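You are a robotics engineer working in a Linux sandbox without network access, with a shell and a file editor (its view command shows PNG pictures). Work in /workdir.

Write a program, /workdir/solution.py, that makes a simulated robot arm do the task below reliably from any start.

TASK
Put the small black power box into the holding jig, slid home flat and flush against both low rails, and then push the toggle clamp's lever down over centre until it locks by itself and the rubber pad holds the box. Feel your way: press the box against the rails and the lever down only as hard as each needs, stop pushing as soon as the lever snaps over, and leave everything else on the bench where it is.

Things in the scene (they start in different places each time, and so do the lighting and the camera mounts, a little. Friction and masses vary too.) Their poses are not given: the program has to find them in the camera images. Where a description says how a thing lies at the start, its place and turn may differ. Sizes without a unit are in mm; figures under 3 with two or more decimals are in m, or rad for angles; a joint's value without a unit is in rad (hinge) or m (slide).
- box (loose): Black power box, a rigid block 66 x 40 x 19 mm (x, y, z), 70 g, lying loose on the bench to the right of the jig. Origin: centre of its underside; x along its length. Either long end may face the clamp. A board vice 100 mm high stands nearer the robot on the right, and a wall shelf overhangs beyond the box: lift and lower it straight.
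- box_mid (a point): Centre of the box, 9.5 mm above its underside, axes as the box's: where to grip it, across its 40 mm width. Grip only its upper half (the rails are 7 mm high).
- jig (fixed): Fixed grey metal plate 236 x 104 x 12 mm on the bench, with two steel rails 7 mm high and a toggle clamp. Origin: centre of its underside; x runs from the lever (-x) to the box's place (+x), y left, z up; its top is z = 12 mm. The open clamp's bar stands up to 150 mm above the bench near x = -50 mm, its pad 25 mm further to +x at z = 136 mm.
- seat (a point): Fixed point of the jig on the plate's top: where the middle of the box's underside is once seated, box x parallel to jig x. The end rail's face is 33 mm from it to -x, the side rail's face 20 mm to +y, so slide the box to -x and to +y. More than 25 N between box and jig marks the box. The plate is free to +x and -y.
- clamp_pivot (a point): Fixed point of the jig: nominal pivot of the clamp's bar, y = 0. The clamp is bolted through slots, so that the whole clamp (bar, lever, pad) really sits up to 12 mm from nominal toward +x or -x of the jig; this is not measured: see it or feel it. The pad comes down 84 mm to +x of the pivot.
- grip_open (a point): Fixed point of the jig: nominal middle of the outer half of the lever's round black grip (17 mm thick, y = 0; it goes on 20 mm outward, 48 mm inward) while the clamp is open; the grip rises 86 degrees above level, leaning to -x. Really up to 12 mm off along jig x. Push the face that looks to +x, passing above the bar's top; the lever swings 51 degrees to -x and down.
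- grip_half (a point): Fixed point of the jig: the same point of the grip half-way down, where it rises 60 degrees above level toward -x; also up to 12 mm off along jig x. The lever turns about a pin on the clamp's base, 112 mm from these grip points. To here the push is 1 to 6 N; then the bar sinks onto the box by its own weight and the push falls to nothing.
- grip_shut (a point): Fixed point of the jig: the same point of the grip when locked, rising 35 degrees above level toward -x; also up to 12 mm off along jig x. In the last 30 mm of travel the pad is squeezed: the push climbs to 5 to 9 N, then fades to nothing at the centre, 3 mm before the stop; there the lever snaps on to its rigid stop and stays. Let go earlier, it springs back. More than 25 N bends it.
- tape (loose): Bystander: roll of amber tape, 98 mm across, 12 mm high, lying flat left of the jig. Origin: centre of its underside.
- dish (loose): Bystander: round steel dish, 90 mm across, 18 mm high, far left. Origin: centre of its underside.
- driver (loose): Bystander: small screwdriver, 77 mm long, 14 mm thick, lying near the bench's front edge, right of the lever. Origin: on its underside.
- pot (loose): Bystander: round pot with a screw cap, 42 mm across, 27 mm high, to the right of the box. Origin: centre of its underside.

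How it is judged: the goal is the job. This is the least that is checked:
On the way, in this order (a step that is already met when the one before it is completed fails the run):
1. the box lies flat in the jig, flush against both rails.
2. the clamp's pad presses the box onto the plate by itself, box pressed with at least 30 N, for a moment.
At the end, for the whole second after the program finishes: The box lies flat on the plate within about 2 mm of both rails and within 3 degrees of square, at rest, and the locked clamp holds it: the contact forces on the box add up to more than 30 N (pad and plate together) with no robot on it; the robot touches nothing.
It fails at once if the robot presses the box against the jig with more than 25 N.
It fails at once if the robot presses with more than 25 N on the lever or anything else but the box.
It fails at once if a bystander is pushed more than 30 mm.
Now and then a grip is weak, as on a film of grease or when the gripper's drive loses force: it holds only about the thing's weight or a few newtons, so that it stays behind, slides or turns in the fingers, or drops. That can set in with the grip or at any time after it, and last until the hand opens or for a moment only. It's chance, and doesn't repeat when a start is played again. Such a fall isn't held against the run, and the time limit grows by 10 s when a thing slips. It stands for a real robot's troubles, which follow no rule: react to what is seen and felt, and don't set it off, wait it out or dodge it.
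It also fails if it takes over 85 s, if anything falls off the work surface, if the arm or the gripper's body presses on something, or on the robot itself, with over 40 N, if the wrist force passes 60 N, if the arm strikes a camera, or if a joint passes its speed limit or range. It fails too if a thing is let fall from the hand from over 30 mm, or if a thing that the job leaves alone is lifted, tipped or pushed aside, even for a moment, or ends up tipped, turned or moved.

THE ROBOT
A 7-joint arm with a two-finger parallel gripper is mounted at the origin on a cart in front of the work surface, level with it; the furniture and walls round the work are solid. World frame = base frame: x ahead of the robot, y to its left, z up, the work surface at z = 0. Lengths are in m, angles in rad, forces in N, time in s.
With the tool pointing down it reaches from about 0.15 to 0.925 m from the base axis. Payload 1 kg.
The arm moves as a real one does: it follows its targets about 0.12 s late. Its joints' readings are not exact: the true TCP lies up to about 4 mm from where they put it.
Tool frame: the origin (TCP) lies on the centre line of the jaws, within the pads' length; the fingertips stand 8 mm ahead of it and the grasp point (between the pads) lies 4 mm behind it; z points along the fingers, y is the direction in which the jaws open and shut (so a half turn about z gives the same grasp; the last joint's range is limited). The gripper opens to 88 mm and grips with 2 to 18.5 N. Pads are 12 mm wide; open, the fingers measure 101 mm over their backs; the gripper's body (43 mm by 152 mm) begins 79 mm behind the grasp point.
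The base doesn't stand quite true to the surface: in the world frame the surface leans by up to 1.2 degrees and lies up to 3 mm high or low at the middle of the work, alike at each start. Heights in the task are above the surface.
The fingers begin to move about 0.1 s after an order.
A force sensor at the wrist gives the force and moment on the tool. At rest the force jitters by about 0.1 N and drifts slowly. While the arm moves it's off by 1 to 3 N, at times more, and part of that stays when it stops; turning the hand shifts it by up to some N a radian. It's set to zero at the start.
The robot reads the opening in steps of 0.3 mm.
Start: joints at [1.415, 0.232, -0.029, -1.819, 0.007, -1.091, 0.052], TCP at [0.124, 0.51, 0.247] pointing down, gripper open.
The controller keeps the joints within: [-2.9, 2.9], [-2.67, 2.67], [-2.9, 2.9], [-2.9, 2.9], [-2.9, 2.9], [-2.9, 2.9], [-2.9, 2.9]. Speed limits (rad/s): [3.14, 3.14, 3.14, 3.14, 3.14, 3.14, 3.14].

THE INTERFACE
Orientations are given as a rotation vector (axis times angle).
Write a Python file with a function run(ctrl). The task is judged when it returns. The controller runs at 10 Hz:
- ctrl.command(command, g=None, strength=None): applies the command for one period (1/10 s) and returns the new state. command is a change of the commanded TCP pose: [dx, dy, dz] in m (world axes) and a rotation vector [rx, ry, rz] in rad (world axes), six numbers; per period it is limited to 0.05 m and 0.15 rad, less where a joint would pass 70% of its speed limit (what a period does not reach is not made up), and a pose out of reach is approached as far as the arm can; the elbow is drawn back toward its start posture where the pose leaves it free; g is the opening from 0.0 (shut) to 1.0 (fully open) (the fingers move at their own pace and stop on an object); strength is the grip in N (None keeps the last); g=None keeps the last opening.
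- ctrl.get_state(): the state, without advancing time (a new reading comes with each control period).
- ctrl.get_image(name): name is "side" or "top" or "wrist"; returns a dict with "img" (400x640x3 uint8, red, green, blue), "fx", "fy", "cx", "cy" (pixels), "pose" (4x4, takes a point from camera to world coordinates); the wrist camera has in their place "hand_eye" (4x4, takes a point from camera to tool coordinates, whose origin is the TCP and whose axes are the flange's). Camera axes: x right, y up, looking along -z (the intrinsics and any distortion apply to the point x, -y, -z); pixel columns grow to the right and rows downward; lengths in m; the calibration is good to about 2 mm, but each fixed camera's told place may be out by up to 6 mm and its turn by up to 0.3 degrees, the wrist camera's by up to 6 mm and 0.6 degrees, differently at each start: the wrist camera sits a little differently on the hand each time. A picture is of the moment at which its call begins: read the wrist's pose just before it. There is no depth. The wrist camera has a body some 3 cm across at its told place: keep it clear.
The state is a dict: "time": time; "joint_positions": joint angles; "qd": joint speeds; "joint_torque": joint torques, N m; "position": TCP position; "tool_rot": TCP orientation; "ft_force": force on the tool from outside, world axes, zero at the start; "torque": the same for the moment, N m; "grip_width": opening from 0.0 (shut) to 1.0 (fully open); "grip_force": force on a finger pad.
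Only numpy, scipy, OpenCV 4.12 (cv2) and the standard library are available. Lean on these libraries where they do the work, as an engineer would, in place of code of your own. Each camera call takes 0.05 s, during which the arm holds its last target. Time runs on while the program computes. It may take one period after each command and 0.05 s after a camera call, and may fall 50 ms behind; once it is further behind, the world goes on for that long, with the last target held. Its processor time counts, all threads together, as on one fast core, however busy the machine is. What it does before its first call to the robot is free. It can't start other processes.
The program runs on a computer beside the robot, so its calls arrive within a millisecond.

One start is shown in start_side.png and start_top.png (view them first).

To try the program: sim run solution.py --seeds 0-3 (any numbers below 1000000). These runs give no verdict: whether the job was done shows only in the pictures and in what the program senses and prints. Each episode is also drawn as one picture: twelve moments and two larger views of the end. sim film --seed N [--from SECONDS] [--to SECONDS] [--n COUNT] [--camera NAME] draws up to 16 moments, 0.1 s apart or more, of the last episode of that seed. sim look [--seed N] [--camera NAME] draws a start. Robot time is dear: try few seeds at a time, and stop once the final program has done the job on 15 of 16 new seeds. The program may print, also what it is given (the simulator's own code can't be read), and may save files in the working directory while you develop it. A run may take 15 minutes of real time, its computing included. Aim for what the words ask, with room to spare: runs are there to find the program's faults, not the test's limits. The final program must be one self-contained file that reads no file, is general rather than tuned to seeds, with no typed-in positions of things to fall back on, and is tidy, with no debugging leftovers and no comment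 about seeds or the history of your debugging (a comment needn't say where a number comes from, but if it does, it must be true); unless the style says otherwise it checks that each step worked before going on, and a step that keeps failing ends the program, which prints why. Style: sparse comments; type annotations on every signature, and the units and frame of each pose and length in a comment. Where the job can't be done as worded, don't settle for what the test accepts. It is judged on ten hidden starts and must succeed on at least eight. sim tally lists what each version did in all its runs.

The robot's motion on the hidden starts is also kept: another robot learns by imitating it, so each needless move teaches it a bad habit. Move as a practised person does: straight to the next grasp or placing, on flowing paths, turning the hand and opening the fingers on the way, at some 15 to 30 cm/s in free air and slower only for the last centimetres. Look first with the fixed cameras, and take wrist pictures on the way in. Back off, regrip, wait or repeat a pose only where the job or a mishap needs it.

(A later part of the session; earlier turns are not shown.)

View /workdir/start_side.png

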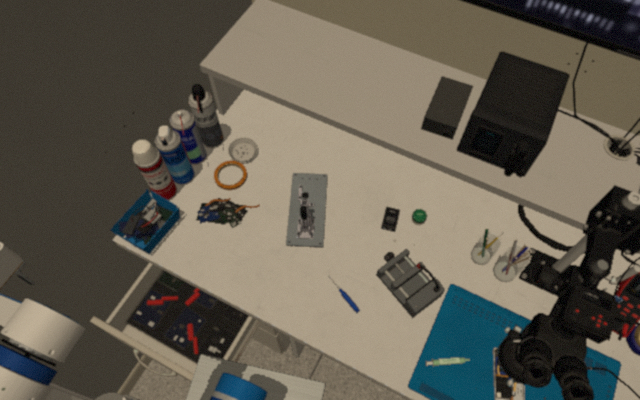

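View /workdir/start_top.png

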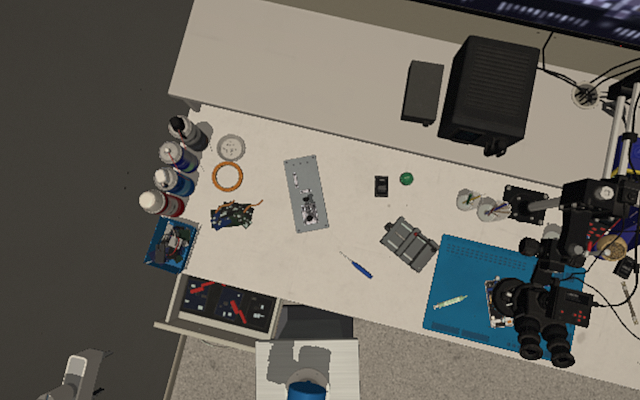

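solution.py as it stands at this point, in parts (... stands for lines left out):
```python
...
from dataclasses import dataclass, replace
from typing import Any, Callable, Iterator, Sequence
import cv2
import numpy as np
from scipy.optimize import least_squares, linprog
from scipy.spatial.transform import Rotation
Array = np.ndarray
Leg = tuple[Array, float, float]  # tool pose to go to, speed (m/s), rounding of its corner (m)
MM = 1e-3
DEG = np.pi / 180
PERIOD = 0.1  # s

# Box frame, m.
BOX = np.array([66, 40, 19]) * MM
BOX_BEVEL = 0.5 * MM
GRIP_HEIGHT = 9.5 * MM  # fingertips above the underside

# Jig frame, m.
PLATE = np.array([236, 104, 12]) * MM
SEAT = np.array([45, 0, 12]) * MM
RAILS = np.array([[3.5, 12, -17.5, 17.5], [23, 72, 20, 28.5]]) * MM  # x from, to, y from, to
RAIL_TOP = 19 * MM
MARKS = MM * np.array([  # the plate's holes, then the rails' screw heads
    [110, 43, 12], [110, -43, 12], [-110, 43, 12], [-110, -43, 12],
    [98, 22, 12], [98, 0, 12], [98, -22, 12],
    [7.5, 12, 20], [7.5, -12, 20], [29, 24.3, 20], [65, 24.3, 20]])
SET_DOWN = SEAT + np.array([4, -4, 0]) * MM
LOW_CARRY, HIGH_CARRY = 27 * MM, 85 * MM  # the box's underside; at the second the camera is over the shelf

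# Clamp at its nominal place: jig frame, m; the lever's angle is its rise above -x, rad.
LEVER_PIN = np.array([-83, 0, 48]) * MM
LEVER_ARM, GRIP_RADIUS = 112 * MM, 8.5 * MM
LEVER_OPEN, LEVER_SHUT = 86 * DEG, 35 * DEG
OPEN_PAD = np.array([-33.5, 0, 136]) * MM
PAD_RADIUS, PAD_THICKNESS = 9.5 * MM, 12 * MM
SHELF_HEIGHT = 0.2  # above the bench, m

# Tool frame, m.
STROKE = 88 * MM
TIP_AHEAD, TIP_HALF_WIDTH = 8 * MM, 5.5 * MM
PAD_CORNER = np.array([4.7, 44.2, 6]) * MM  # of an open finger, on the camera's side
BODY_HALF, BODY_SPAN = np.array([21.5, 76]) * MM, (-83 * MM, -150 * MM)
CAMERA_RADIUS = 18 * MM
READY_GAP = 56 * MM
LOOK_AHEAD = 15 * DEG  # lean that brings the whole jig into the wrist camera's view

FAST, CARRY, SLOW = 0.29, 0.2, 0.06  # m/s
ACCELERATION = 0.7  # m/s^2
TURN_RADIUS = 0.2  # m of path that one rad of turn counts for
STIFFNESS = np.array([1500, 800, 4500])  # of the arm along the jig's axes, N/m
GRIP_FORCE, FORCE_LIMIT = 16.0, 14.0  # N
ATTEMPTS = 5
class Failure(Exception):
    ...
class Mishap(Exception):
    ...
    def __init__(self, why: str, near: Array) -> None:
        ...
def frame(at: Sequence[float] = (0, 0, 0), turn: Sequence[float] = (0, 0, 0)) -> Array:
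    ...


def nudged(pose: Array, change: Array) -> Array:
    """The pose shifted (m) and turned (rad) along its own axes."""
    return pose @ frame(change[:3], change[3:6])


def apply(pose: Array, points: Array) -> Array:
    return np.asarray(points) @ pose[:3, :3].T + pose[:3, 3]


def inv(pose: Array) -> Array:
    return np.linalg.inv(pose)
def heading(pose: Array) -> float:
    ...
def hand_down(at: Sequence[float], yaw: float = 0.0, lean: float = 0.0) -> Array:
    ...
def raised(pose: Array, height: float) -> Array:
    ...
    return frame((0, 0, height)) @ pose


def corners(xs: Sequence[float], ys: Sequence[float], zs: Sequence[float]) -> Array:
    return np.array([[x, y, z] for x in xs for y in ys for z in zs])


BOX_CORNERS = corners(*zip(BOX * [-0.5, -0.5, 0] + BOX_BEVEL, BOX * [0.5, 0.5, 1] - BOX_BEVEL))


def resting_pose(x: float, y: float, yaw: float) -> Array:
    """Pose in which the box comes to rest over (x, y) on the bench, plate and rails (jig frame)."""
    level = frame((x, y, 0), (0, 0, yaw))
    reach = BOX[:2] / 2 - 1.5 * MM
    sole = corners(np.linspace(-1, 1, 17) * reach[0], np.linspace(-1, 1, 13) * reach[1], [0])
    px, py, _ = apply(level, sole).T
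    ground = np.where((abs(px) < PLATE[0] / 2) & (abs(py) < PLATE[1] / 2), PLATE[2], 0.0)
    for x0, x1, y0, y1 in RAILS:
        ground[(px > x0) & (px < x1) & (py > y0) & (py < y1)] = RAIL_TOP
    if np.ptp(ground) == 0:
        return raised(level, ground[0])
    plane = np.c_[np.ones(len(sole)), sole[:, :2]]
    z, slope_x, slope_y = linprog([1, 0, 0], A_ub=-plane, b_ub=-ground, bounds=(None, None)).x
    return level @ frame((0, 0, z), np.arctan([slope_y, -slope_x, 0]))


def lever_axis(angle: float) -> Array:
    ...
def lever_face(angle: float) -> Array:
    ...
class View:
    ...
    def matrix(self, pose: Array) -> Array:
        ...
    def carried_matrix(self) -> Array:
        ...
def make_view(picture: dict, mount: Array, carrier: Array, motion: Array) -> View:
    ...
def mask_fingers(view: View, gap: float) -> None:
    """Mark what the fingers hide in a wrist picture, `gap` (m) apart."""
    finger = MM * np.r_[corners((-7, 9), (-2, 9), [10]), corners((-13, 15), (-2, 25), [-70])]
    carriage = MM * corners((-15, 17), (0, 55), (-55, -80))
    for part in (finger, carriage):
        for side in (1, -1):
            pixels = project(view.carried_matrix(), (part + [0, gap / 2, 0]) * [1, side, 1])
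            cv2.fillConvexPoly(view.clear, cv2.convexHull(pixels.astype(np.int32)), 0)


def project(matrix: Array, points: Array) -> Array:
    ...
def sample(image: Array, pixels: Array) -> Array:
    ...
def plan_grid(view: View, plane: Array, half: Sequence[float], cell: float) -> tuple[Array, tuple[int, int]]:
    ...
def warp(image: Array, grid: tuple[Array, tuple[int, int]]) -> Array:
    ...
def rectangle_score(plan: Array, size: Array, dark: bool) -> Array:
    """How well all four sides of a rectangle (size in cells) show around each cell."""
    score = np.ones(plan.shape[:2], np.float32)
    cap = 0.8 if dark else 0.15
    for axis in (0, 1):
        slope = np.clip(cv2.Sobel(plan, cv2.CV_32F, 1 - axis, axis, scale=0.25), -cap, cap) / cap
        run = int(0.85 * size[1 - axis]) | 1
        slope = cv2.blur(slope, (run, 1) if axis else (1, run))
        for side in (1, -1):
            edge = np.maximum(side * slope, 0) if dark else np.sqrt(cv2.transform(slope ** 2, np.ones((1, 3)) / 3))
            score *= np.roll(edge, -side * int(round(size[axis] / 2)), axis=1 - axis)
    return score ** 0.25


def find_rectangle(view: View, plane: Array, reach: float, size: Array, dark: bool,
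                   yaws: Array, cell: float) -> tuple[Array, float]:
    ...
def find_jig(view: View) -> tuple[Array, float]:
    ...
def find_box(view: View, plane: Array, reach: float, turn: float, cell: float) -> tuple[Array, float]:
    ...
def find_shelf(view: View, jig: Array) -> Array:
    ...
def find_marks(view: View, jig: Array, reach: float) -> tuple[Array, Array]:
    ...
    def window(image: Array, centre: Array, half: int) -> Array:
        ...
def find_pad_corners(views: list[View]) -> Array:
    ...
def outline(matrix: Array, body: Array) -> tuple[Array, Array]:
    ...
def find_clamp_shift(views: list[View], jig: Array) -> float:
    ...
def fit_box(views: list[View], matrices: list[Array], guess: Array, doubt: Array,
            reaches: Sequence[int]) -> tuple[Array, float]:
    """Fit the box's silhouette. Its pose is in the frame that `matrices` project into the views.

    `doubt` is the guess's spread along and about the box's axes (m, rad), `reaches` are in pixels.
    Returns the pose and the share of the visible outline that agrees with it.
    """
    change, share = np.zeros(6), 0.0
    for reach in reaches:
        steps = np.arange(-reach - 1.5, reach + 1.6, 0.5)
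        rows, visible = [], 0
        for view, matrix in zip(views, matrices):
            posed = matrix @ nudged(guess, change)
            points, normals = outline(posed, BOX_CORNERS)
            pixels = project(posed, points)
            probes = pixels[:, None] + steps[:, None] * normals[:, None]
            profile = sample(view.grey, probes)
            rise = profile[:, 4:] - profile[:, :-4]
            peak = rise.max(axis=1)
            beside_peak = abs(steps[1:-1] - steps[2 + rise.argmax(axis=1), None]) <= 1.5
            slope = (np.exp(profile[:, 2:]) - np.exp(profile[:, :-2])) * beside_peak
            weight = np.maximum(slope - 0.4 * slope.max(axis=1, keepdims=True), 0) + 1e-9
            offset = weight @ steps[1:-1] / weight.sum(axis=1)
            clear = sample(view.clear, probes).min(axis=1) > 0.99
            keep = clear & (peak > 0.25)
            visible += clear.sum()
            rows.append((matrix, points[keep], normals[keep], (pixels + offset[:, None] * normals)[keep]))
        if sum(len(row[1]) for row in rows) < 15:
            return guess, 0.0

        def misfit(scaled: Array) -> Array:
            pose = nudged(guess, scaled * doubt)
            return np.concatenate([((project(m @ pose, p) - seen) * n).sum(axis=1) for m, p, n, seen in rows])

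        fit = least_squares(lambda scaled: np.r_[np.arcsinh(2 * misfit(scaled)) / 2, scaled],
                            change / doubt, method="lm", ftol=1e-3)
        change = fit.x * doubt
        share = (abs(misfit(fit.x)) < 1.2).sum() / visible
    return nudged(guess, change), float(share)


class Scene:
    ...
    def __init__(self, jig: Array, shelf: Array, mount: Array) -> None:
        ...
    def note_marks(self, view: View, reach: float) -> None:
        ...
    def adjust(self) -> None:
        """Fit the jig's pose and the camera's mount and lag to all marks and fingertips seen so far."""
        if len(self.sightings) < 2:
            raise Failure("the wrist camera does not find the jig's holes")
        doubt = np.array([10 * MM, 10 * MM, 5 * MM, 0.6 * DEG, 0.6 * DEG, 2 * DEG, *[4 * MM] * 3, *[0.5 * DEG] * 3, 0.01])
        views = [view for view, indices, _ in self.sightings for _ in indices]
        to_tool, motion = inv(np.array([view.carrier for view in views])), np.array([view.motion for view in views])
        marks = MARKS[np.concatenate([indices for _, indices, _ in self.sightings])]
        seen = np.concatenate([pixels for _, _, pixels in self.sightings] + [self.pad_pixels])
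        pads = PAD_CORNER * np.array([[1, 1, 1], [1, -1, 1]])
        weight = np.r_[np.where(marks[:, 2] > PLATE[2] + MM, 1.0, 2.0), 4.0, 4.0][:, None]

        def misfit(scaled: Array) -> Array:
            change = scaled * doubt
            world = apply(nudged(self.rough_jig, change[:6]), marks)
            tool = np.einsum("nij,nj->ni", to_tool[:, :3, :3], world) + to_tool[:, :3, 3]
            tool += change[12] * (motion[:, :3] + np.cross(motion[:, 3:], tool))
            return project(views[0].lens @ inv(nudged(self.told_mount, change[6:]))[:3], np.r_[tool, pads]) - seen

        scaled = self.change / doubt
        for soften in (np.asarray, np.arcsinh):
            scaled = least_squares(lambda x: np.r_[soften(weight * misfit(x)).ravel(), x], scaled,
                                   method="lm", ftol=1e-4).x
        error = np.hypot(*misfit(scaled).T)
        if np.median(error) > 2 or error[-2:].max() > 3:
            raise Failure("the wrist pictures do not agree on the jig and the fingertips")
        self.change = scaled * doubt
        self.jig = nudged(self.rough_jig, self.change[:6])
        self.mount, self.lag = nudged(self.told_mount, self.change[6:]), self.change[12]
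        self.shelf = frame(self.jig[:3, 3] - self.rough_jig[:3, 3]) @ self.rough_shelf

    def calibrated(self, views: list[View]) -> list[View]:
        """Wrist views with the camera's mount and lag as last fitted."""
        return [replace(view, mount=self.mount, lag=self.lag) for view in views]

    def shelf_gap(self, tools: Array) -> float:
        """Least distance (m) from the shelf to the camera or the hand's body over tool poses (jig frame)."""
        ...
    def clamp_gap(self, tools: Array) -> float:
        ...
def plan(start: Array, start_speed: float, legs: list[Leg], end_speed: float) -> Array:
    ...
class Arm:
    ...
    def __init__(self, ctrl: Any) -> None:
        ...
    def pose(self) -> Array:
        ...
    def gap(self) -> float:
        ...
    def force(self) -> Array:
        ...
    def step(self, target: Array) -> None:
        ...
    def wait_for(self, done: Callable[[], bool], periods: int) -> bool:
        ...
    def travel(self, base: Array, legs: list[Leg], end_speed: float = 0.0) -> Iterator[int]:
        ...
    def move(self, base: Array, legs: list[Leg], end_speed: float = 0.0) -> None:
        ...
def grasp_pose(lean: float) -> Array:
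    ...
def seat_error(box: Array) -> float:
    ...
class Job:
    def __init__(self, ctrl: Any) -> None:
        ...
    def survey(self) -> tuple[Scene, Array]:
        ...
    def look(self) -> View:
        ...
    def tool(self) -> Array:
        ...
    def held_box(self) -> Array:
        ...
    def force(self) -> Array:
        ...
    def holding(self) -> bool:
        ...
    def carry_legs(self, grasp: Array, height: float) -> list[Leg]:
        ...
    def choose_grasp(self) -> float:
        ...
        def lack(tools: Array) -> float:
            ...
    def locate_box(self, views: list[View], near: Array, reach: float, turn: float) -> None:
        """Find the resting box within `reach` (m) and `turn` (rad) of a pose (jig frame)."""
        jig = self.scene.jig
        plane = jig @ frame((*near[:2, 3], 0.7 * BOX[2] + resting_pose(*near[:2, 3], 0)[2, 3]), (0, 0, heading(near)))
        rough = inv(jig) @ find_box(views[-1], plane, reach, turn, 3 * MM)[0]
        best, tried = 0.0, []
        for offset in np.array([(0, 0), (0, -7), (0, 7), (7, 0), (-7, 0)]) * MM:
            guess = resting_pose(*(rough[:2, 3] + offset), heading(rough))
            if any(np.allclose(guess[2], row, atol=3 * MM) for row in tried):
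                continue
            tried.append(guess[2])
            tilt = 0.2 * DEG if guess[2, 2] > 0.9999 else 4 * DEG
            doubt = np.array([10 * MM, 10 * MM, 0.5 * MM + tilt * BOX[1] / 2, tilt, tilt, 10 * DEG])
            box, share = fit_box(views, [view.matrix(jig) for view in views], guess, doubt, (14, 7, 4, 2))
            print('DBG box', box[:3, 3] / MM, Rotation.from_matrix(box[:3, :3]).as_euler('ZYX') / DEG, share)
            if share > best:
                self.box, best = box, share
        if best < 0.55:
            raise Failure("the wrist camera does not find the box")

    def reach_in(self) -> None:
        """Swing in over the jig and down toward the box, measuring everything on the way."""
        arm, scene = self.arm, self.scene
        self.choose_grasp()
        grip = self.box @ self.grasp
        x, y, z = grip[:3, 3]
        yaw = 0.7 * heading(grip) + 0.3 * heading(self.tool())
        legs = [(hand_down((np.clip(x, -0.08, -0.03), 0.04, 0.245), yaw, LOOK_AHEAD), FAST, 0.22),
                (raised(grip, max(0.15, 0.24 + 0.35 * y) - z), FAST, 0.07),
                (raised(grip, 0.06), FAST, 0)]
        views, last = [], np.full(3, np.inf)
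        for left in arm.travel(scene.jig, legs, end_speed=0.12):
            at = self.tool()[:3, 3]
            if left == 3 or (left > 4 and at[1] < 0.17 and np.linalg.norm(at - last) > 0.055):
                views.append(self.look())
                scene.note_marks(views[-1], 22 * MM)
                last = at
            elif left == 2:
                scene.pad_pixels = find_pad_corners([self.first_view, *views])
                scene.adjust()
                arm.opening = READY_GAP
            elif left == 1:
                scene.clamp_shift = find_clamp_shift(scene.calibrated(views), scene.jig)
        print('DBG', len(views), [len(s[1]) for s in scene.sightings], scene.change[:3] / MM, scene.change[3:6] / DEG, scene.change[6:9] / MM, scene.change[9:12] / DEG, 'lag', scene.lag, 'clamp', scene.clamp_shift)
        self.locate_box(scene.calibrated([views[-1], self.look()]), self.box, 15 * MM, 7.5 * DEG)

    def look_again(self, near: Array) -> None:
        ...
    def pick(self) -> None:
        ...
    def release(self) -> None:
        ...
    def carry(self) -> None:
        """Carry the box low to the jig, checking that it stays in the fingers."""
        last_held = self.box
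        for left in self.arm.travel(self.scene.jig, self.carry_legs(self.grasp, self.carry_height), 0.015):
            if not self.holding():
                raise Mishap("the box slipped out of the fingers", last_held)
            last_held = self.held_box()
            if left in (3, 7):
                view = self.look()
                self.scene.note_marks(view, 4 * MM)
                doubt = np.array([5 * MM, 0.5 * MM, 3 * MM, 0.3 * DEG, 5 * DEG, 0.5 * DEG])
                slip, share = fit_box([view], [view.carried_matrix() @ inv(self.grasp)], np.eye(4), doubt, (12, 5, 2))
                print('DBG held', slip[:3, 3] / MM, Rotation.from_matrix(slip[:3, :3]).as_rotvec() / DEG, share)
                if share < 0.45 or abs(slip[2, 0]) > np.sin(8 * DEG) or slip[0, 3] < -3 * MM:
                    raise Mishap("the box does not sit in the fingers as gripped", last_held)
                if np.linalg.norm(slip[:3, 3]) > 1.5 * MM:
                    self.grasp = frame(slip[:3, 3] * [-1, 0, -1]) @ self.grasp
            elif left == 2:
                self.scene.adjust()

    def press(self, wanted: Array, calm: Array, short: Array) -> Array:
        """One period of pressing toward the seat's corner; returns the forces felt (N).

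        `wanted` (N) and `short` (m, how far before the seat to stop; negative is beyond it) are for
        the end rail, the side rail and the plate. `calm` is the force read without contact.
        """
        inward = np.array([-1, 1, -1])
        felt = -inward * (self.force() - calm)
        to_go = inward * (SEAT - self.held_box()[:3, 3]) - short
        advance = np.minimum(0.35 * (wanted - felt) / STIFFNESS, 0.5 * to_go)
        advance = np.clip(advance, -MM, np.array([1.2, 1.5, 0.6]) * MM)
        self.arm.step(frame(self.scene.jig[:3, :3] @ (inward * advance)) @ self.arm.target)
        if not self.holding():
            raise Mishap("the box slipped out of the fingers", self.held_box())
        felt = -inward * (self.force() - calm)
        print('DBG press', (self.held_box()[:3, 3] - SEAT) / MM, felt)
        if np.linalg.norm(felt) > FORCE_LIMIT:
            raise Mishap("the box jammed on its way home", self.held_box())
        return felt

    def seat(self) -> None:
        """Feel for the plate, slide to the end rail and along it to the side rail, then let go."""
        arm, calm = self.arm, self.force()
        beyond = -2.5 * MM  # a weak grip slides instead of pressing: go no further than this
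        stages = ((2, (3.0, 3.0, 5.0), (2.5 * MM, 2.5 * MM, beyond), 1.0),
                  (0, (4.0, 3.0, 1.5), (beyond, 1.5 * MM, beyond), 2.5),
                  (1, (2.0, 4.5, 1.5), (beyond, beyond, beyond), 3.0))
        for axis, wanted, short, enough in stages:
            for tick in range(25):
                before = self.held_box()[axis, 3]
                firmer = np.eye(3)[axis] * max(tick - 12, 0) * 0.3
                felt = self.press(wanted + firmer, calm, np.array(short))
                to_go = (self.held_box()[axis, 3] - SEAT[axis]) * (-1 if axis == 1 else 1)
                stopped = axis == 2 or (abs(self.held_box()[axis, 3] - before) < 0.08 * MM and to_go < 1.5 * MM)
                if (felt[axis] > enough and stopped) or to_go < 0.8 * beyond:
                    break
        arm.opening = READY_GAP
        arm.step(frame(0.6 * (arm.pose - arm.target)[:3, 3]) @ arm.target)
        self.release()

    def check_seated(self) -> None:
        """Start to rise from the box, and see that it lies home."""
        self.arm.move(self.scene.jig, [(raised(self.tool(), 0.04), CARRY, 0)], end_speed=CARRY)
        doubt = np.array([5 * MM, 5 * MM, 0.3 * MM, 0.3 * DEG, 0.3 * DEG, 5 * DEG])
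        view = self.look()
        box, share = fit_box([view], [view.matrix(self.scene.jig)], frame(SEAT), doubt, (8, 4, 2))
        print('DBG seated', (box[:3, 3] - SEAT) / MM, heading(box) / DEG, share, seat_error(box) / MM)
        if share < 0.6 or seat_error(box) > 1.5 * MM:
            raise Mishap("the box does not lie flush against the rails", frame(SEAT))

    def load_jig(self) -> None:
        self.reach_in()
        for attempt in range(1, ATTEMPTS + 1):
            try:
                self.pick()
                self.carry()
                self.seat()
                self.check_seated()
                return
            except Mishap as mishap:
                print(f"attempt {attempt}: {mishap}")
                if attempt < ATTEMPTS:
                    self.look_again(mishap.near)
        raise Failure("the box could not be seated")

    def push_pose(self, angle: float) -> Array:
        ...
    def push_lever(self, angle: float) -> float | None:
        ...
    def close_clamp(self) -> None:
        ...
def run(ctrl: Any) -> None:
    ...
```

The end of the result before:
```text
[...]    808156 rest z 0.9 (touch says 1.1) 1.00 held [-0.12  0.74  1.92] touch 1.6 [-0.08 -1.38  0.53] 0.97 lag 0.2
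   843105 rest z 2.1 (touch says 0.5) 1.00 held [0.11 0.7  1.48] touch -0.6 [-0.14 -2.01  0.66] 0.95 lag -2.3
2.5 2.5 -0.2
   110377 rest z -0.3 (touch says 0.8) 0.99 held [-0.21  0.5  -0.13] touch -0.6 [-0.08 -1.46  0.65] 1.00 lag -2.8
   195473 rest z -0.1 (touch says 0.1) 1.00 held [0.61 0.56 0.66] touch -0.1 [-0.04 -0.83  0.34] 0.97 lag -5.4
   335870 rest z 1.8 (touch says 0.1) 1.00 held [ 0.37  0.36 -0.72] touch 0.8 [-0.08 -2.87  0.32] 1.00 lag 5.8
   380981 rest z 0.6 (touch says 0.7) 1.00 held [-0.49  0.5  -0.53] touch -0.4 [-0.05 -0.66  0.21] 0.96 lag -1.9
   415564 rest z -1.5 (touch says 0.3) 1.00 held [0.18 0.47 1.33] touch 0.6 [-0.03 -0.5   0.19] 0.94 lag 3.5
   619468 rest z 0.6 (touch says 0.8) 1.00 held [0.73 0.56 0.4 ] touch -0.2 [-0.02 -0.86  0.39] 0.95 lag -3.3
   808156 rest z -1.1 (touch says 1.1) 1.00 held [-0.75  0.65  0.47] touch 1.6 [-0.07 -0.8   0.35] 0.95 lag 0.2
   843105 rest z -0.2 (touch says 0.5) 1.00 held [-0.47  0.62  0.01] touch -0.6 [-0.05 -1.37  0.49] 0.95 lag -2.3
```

```bash
cd /workdir; python3 - <<'E'
s=open('solution.py').read()
def rep(a,b):
    global s
    assert s.count(a)==1,a
    s=s.replace(a,b)
def between(a,b,new):
    global s
    i=s.index(a);j=s.index(b,i);s=s[:i]+new+s[j:]
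rep("BOX_BEVEL = 0.5 * MM\n","BOX_SECTIONS = MM * np.array([  # its rounded outline: height, and how far in from the full size\n    [0, 2.3], [0.7, 0.5], [2.5, -0.2], [16.5, -0.2], [18.3, 0.5], [19, 2.3]])\n")
between("BOX_CORNERS =","\n\ndef resting","BOX_HULL = np.concatenate([corners(*zip(inset - BOX[:2] / 2, BOX[:2] / 2 - inset), [z]) for z, inset in BOX_SECTIONS])\n")
s=s.replace("BOX_CORNERS","BOX_HULL")
rep("PAD_CORNER = np.array([4.7, 44.2, 6]) * MM  # of an open finger, on the camera's side","PAD_CORNERS = np.array([[4.7, 44.6, 6], [4.7, -43.8, 6]]) * MM  # of the open fingers, as the camera sees them")
rep("""    for side in (1, -1):
        corner = project(views[0].carried_matrix(), PAD_CORNER * [1, side, 1])
""","""    for side, corner in zip((1, -1), project(views[0].carried_matrix(), PAD_CORNERS)):
""")
rep("        pads = PAD_CORNER * np.array([[1, 1, 1], [1, -1, 1]])\n","")
rep("            return project(views[0].lens @ inv(nudged(self.told_mount, change[6:]))[:3], np.r_[tool, pads]) - seen","            matrix = views[0].lens @ inv(nudged(self.told_mount, change[6:]))[:3]\n            return project(matrix, np.r_[tool, PAD_CORNERS]) - seen")
rep("doubt = np.array([10 * MM, 10 * MM, 5 * MM, 0.6 * DEG, 0.6 * DEG, 2 * DEG, *[4 * MM] * 3, *[0.5 * DEG] * 3, 0.01])","doubt = np.r_[spread((10, 10, 5), (0.6, 0.6, 2)), spread((4, 4, 4), (0.5, 0.5, 0.5)), 0.003]")
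rep("""def apply(pose""",'''def spread(millimetres: Sequence[float], degrees: Sequence[float]) -> Array:
    """How far a pose may be out, along (m) and about (rad) its axes."""
    return np.r_[np.multiply(millimetres, MM), np.multiply(degrees, DEG)]


def apply(pose''')
rep("np.array([4, -4, 0])","np.array([5, -4, 0])")
rep("""            tilt = 0.2 * DEG if guess[2, 2] > 0.9999 else 4 * DEG
            doubt = np.array([10 * MM, 10 * MM, 0.5 * MM + tilt * BOX[1] / 2, tilt, tilt, 10 * DEG])
""","""            doubt = spread((10, 10, 0.3), (0.1, 0.1, 10)) if guess[2, 2] > 0.9999 else spread((10, 10, 0.7), (2, 2, 10))
""")
rep("np.array([5 * MM, 0.5 * MM, 3 * MM, 0.3 * DEG, 5 * DEG, 0.5 * DEG])","spread((5, 0.5, 3), (0.3, 5, 0.5))")
rep("scene.calibrated([views[-1], self.look()])","[self.look()]")
rep("""            last_held = self.held_box()
""","""            if self.arm.state["grip_force"] > 0.05:
                last_held = self.held_box()
""")
rep("np.linalg.norm(slip[:3, 3]) > 1.5 * MM","np.linalg.norm(slip[:3, 3]) > 2.5 * MM")
rep("""    def calibrated(""",'''    def jig_in(self, view: View) -> Array:
        """The jig's world pose by the marks in one picture, which cancels the errors of that picture's pose."""
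        indices, pixels = find_marks(view, self.jig, 4 * MM)
        matrix, doubt = view.matrix(self.jig), spread((2, 2, 2), (0.1, 0.1, 0.3))

        def misfit(scaled: Array) -> Array:
            off = project(matrix @ nudged(np.eye(4), scaled * doubt), MARKS[indices]) - pixels
            return np.r_[np.arcsinh(2 * off).ravel(), scaled]

        return nudged(self.jig, least_squares(misfit, np.zeros(6), method="lm").x * doubt)

    def calibrated(''')
between("    def press(","    def load_jig(",'''    def seat(self) -> None:
        """Feel for the plate, slide to the end rail and along it to the side rail, then let go."""
        arm, calm = self.arm, self.force()
        inward = np.array([-1, 1, -1])
        overrun = np.array([3, 3, 2]) * MM  # a weak grip slides instead of pressing: go no further past the seat
        keep = np.zeros(3)  # N, on the faces already touched
        felt, to_go = np.zeros(3), inward * (SEAT - self.held_box()[:3, 3])
        for axis, push in ((2, 5.0), (0, 4.0), (1, 4.5)):
            for tick in range(25):
                wanted = keep.copy()
                wanted[axis] = push + 0.3 * max(tick - 12, 0)
                advance = 0.35 * (wanted - felt) / STIFFNESS * (wanted > 0)
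                advance = np.clip(advance, -MM, np.array([1.2, 1.5, 0.5]) * MM * (to_go > -overrun))
                arm.step(frame(self.scene.jig[:3, :3] @ (inward * advance)) @ arm.target)
                before = to_go[axis]
                felt, to_go = -inward * (self.force() - calm), inward * (SEAT - self.held_box()[:3, 3])
                print('DBG press', axis, to_go / MM, felt)
                if not self.holding() or np.linalg.norm(felt) > FORCE_LIMIT:
                    raise Mishap("the box slipped or jammed on its way home", self.held_box())
                friction = 0.4 * (np.maximum(felt, 0).sum() - max(felt[axis], 0))
                stopped = axis == 2 or (before - to_go[axis] < 0.15 * MM and to_go[axis] < 2.8 * MM)
                if (stopped and felt[axis] > 1.4 + friction) or to_go[axis] < -overrun[axis]:
                    break
            keep[axis] = 1.5
        arm.opening = READY_GAP
        arm.step(frame(0.6 * (arm.pose - arm.target)[:3, 3]) @ arm.target)
        self.release()

    def check_seated(self) -> None:
        """Start to rise from the box, and see that it lies home."""
        self.arm.move(self.scene.jig, [(raised(self.tool(), 0.035), CARRY, 0)], end_speed=0.15)
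        view = self.look()
        doubt = spread((5, 5, 0.2), (0.2, 0.2, 5))
        box, share = fit_box([view], [view.matrix(self.scene.jig_in(view))], frame(SEAT), doubt, (8, 4, 2))
        print('DBG seated', (box[:3, 3] - SEAT) / MM, heading(box) / DEG, share, seat_error(box) / MM)
        if share < 0.55 or seat_error(box) > 1.5 * MM:
            raise Mishap("the box does not lie flush against the rails", frame(SEAT))

''')
open('solution.py','w').write(s)
h=open('harness.txt').read()
h=h.replace("v.matrix(jig)]","v.matrix(j.scene.jig_in(v))]").replace("TOUCH=True","TOUCH=False\nDROP=None")
h=h.replace("        st=s.c.command(","""        if DROP is not None and JOB and hasattr(JOB[0],'carry_height'):
            j=JOB[0]
            if not hasattr(s,'n') and j.arm.state['grip_force']>5 and j.held_box()[1,3]>DROP: s.n=2; print('INJECT',j.held_box()[:3,3]/MM)
            if getattr(s,'n',0)>0: s.n-=1; g=.5
        st=s.c.command(""")
open('harness.txt','w').write(h)
open('go','w').write('''#!/bin/bash
cat solution.py harness.txt > dev.py; [ -n "$2" ] && echo "$2" >> dev.py; sim run dev.py --seeds $1
''')
E
sed -i 's/BOX_CORNERS/BOX_HULL/g' rp.py
./go 54,44 > out.txt; grep -v "DBG lever" out.txt;  ./go 3,7 "DROP=-0.095" > out2.txt; grep -v "DBG lever\|DBG press" out2.txt
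```

```text
seed 54: ran (18.85 s)
  peaks (forces smoothed over 0.04 s; joint_speed as a share of its limit): {'wrist_N': 6.99, 'joint_speed': 0.2}
  printed:
    DBG 6 [8, 7, 4, 4, 3] [-1.59  2.8  -1.62] [-0.21 -0.24 -0.86] [-0.4   0.62  2.97] [-0.35 -0.76  0.36] lag -0.0023787593220483652 clamp -0.0095
    DBG box [-200.71 -223.22   -0.04] [-7.06 -0.    0.  ] 1.0
    DBG lean 0.0 0.1837504623033649
    DBG at grip [ 0.03 -0.11  0.  ]
    DBG held [0.33 0.18 2.11] [-0.15 -0.75  0.22] 0.9552238805970149
    DBG held [0.31 0.18 2.09] [-0.15 -0.75  0.23] 0.9552238805970149
    DBG press 2 [6.69 8.62 4.54] [-0.54  0.4  -0.64]
    DBG press 2 [7.36 8.21 3.31] [-0.71  0.66 -0.16]
    DBG press 2 [7.35 8.53 2.85] [-0.7   0.76  0.09]
    DBG press 2 [7.11 8.83 2.31] [-0.49  0.61  0.09]
    DBG press 2 [6.99 9.   1.87] [-0.45  0.69  0.07]
    DBG press 2 [6.94 9.1  1.49] [-0.44  0.77 -0.02]
    DBG press 2 [6.91 9.13 1.15] [-0.6   1.   -0.17]
    DBG press 2 [6.9  9.14 0.74] [-0.43  0.85 -0.07]
    DBG press 2 [6.82 9.14 0.16] [-0.64  0.94 -0.07]
    DBG press 2 [ 6.79  9.13 -0.3 ] [-0.55  0.68  0.14]
    DBG press 2 [ 6.79  9.12 -0.7 ] [-0.49  0.77 -0.01]
    DBG press 2 [ 6.8   9.12 -1.08] [-0.62  0.97  0.06]
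    DBG press 2 [ 6.79  9.12 -1.46] [-0.4   0.67  0.02]
    DBG press 2 [ 6.81  9.12 -1.8 ] [-0.71  0.58  1.18]
    DBG press 2 [ 7.07  9.14 -1.82] [-1.12  0.52  2.42]
    DBG press 0 [ 7.23  9.16 -1.86] [-1.84  0.48  6.17]
    DBG press 0 [ 7.25  9.17 -1.86] [-0.13  0.71  5.82]
    DBG press 0 [ 6.45  9.18 -1.85] [0.83 0.85 4.7 ]
    DBG press 0 [ 4.68  9.21 -1.86] [0.79 0.79 4.38]
    DBG press 0 [ 3.19  9.19 -1.86] [0.14 0.82 3.74]
    DBG press 0 [ 1.93  9.16 -1.86] [0.11 0.88 3.2 ]
    DBG press 0 [ 0.81  9.13 -1.85] [0.95 0.78 1.58]
    DBG press 0 [ 0.77  9.1  -1.67] [2.72 1.1  0.33]
    DBG press 1 [ 0.7   9.09 -1.36] [ 3.79  1.29 -0.58]
    DBG press 1 [ 0.72  8.91 -1.29] [ 3.69  1.66 -0.29]
    DBG press 1 [ 0.72  8.47 -1.29] [ 4.25  2.03 -0.03]
    DBG press 1 [ 0.71  7.26 -1.18] [ 4.09  1.81 -0.34]
    DBG press 1 [ 0.73  5.21 -0.95] [ 2.97  1.8  -0.02]
    DBG press 1 [ 0.76  3.2  -1.32] [ 2.11  1.15 -0.2 ]
    DBG press 1 [ 0.79  1.57 -1.88] [0.65 1.47 1.66]
    DBG press 1 [ 0.82  0.47 -1.89] [-0.37  1.52  2.66]
    DBG press 1 [ 0.83  0.38 -1.85] [-0.54  3.21  2.54]
    DBG seated [ 0.85 -0.43  0.01] 0.3003756762199355 0.8787878787878788 0.9536348121204213
    DBG followed 0.38112313856695545
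    done: the box is seated and the clamp is locked
    T 15.9
    POST box [ 0.52 -0.21  0.09] -0.05745097824233909 0.9166666666666666
    rec 988637
seed 44: ran (18.15 s)
  peaks (forces smoothed over 0.04 s; joint_speed as a share of its limit): {'wrist_N': 7.07, 'joint_speed': 0.2}
  printed:
    DBG 8 [5, 10, 7, 6, 6, 3, 3, 4] [-0.24 -2.07 -2.53] [-0.32  0.15  0.01] [ 2.01  1.17 -4.03] [ 0.32 -0.16  0.52] lag 0.0008935073473861279 clamp -0.0075
    DBG box [ -61.87 -252.46   -0.15] [ 7.3  -0.01 -0.  ] 0.9315068493150684
    DBG lean 0.0 0.02133610365848642
    DBG at grip [ 0.1  -0.2  -0.42]
    DBG held [0.2  0.06 1.76] [-0.06 -0.61  0.09] 0.9428571428571428
    DBG held [0.19 0.05 1.75] [-0.06 -0.65  0.11] 0.9420289855072463
    DBG press 2 [6.8  6.63 3.94] [-0.2   0.3  -0.59]
    DBG press 2 [6.6  6.49 2.18] [-0.17  0.63 -0.32]
    DBG press 2 [6.4  6.88 1.49] [0.23 0.44 0.04]
    DBG press 2 [6.17 7.08 0.83] [ 0.37  0.35 -0.27]
    DBG press 2 [5.99 7.17 0.21] [ 0.36  0.58 -0.29]
    DBG press 2 [ 5.89  7.21 -0.33] [ 0.14  0.31 -0.35]
    DBG press 2 [ 5.82  7.22 -0.84] [ 0.24  0.34 -0.46]
    DBG press 2 [ 5.8   7.21 -1.3 ] [0.05 0.3  1.23]
    DBG press 2 [ 5.96  7.26 -1.3 ] [-0.01  0.32  0.92]
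    DBG press 2 [ 6.08  7.29 -1.31] [-0.24  0.28  1.68]
    DBG press 0 [ 6.17  7.32 -1.3 ] [-0.08  0.43  1.83]
    DBG press 0 [ 5.81  7.28 -1.3 ] [0.36 0.33 1.28]
    DBG press 0 [ 4.77  7.26 -1.3 ] [0.62 0.21 1.5 ]
    DBG press 0 [ 3.81  7.25 -1.31] [0.7  0.35 2.02]
    DBG press 0 [ 2.96  7.25 -1.31] [0.85 0.29 1.91]
    DBG press 0 [ 2.14  7.25 -1.31] [0.51 0.09 2.21]
    DBG press 0 [ 1.33  7.24 -1.32] [0.86 0.45 2.34]
    DBG press 0 [ 0.52  7.23 -1.32] [0.99 0.39 2.46]
    DBG press 0 [ 0.51  7.2  -1.26] [2.79 0.79 1.01]
    DBG press 1 [ 0.45  7.17 -1.06] [3.88 1.53 0.5 ]
    DBG press 1 [ 0.44  6.35 -1.06] [4.22 1.06 0.33]
    DBG press 1 [ 0.48  5.5  -1.2 ] [3.94 1.46 0.69]
    DBG press 1 [ 0.5   4.65 -1.26] [3.63 1.09 1.16]
    DBG press 1 [ 0.51  3.15 -1.32] [2.94 1.49 2.24]
    DBG press 1 [ 0.51  1.65 -1.34] [1.52 1.46 3.55]
    DBG press 1 [ 0.53  0.27 -1.35] [0.1  1.41 4.39]
    DBG press 1 [ 0.53 -0.   -1.3 ] [1.21 3.6  3.26]
    DBG press 1 [ 0.52 -0.02 -1.27] [1.88 5.05 1.92]
    DBG seated [ 0.29 -0.15 -0.03] 0.031582894716322495 0.7849462365591398 0.2990142052080591
    DBG followed 0.24517685691670232
    done: the box is seated and the clamp is locked
    T 15.2
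    POST box [ 0.16 -0.11  0.07] 0.15761349830594648 0.8533333333333334
    rec 415564
seed 44 drawn, picture: /workdir/pics/film_18_44.png
seed 54 drawn, picture: /workdir/pics/film_18_54.png
2 run
seed 3: ran (19.75 s)
  peaks (forces smoothed over 0.04 s; joint_speed as a share of its limit): {'wrist_N': 7.03, 'joint_speed': 0.28}
  printed:
    DBG 5 [10, 10, 9, 5, 3] [ 3.23  6.79 -1.48] [-0.32  0.06 -0.11] [-3.34  0.4  -3.04] [ 0.09 -0.65  0.45] lag -0.0011631123069544551 clamp -0.0095
    DBG box [-133.7  -152.12   -0.05] [-0.88 -0.   -0.  ] 1.0
    DBG lean 1.5000000000000002 0.14157752475744784
    DBG at grip [ 0.18 -0.25 -0.08]
    DBG held [0.5  0.2  0.94] [-0.02 -1.24  0.32] 0.9705882352941176
    INJECT [ 12.65 -78.35  27.37]
    attempt 1: the box slipped out of the fingers
    DBG box [ 30.95 -67.23   7.06] [ 0.27 -1.5  16.37] 0.9436619718309859
    DBG box [ 29.11 -70.36   0.38] [ 0.08 -0.    0.02] 0.34532374100719426
    DBG box [ 30.88 -67.13   6.94] [ 0.12 -1.2  17.33] 0.9440559440559441
    DBG lean 7.499999999999999 0.014693129192335938
    DBG at grip [0.37 0.9  0.06]
    DBG held [0.12 0.14 0.27] [ 0.05 -2.43  0.44] 0.9558823529411765
    DBG held [-0.06  0.17 -0.14] [ 0.06 -1.62  0.48] 1.0
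    DBG seated [ 0.18 -0.32  0.15] 0.17732376228408395 0.9090909090909091 0.41837501211959904
    DBG followed 0.5923038519255419
    done: the box is seated and the clamp is locked
    T 16.8
    POST box [ 0.58 -0.28  0.13] 0.08966075800646833 0.8421052631578947
    rec 331546
seed 7: ran (9.6 s)
  peaks (forces smoothed over 0.04 s; joint_speed as a share of its limit): {'wrist_N': 17.27, 'joint_speed': 0.23}
  printed:
    DBG 8 [3, 9, 11, 10, 11, 11, 8, 3] [-0.46  1.7  -1.61] [-0.35  0.14  0.52] [-0.07  0.79 -1.7 ] [ 0.05 -0.14  0.37] lag 5.3835238350916724e-05 clamp -0.012
    DBG box [ -26.48 -191.42    0.03] [33.77 -0.   -0.  ] 1.0
    DBG lean 0.0 0.12364508954848234
    DBG at grip [ 0.17 -0.31 -0.13]
    DBG held [0.56 0.07 0.52] [-0.07 -0.86  0.18] 0.9710144927536232
    INJECT [ 14.62 -90.03  28.39]
    attempt 1: the box slipped out of the fingers
    DBG box [ 31.6  -77.1    0.02] [ 0.28 -0.01  0.01] 0.971830985915493
    DBG box [ 31.68 -74.1    3.11] [-0.7   3.14 16.75] 0.8333333333333334
    DBG lean 0.0 0.05286843446924068
    DBG at grip [0.49 5.66 2.28]
    stopped: the hand met something on its way
    T 8.3
    rec 302599
seed 3 drawn, picture: /workdir/pics/film_20_3.png
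seed 7 drawn, picture: /workdir/pics/film_20_7.png
2 run
```

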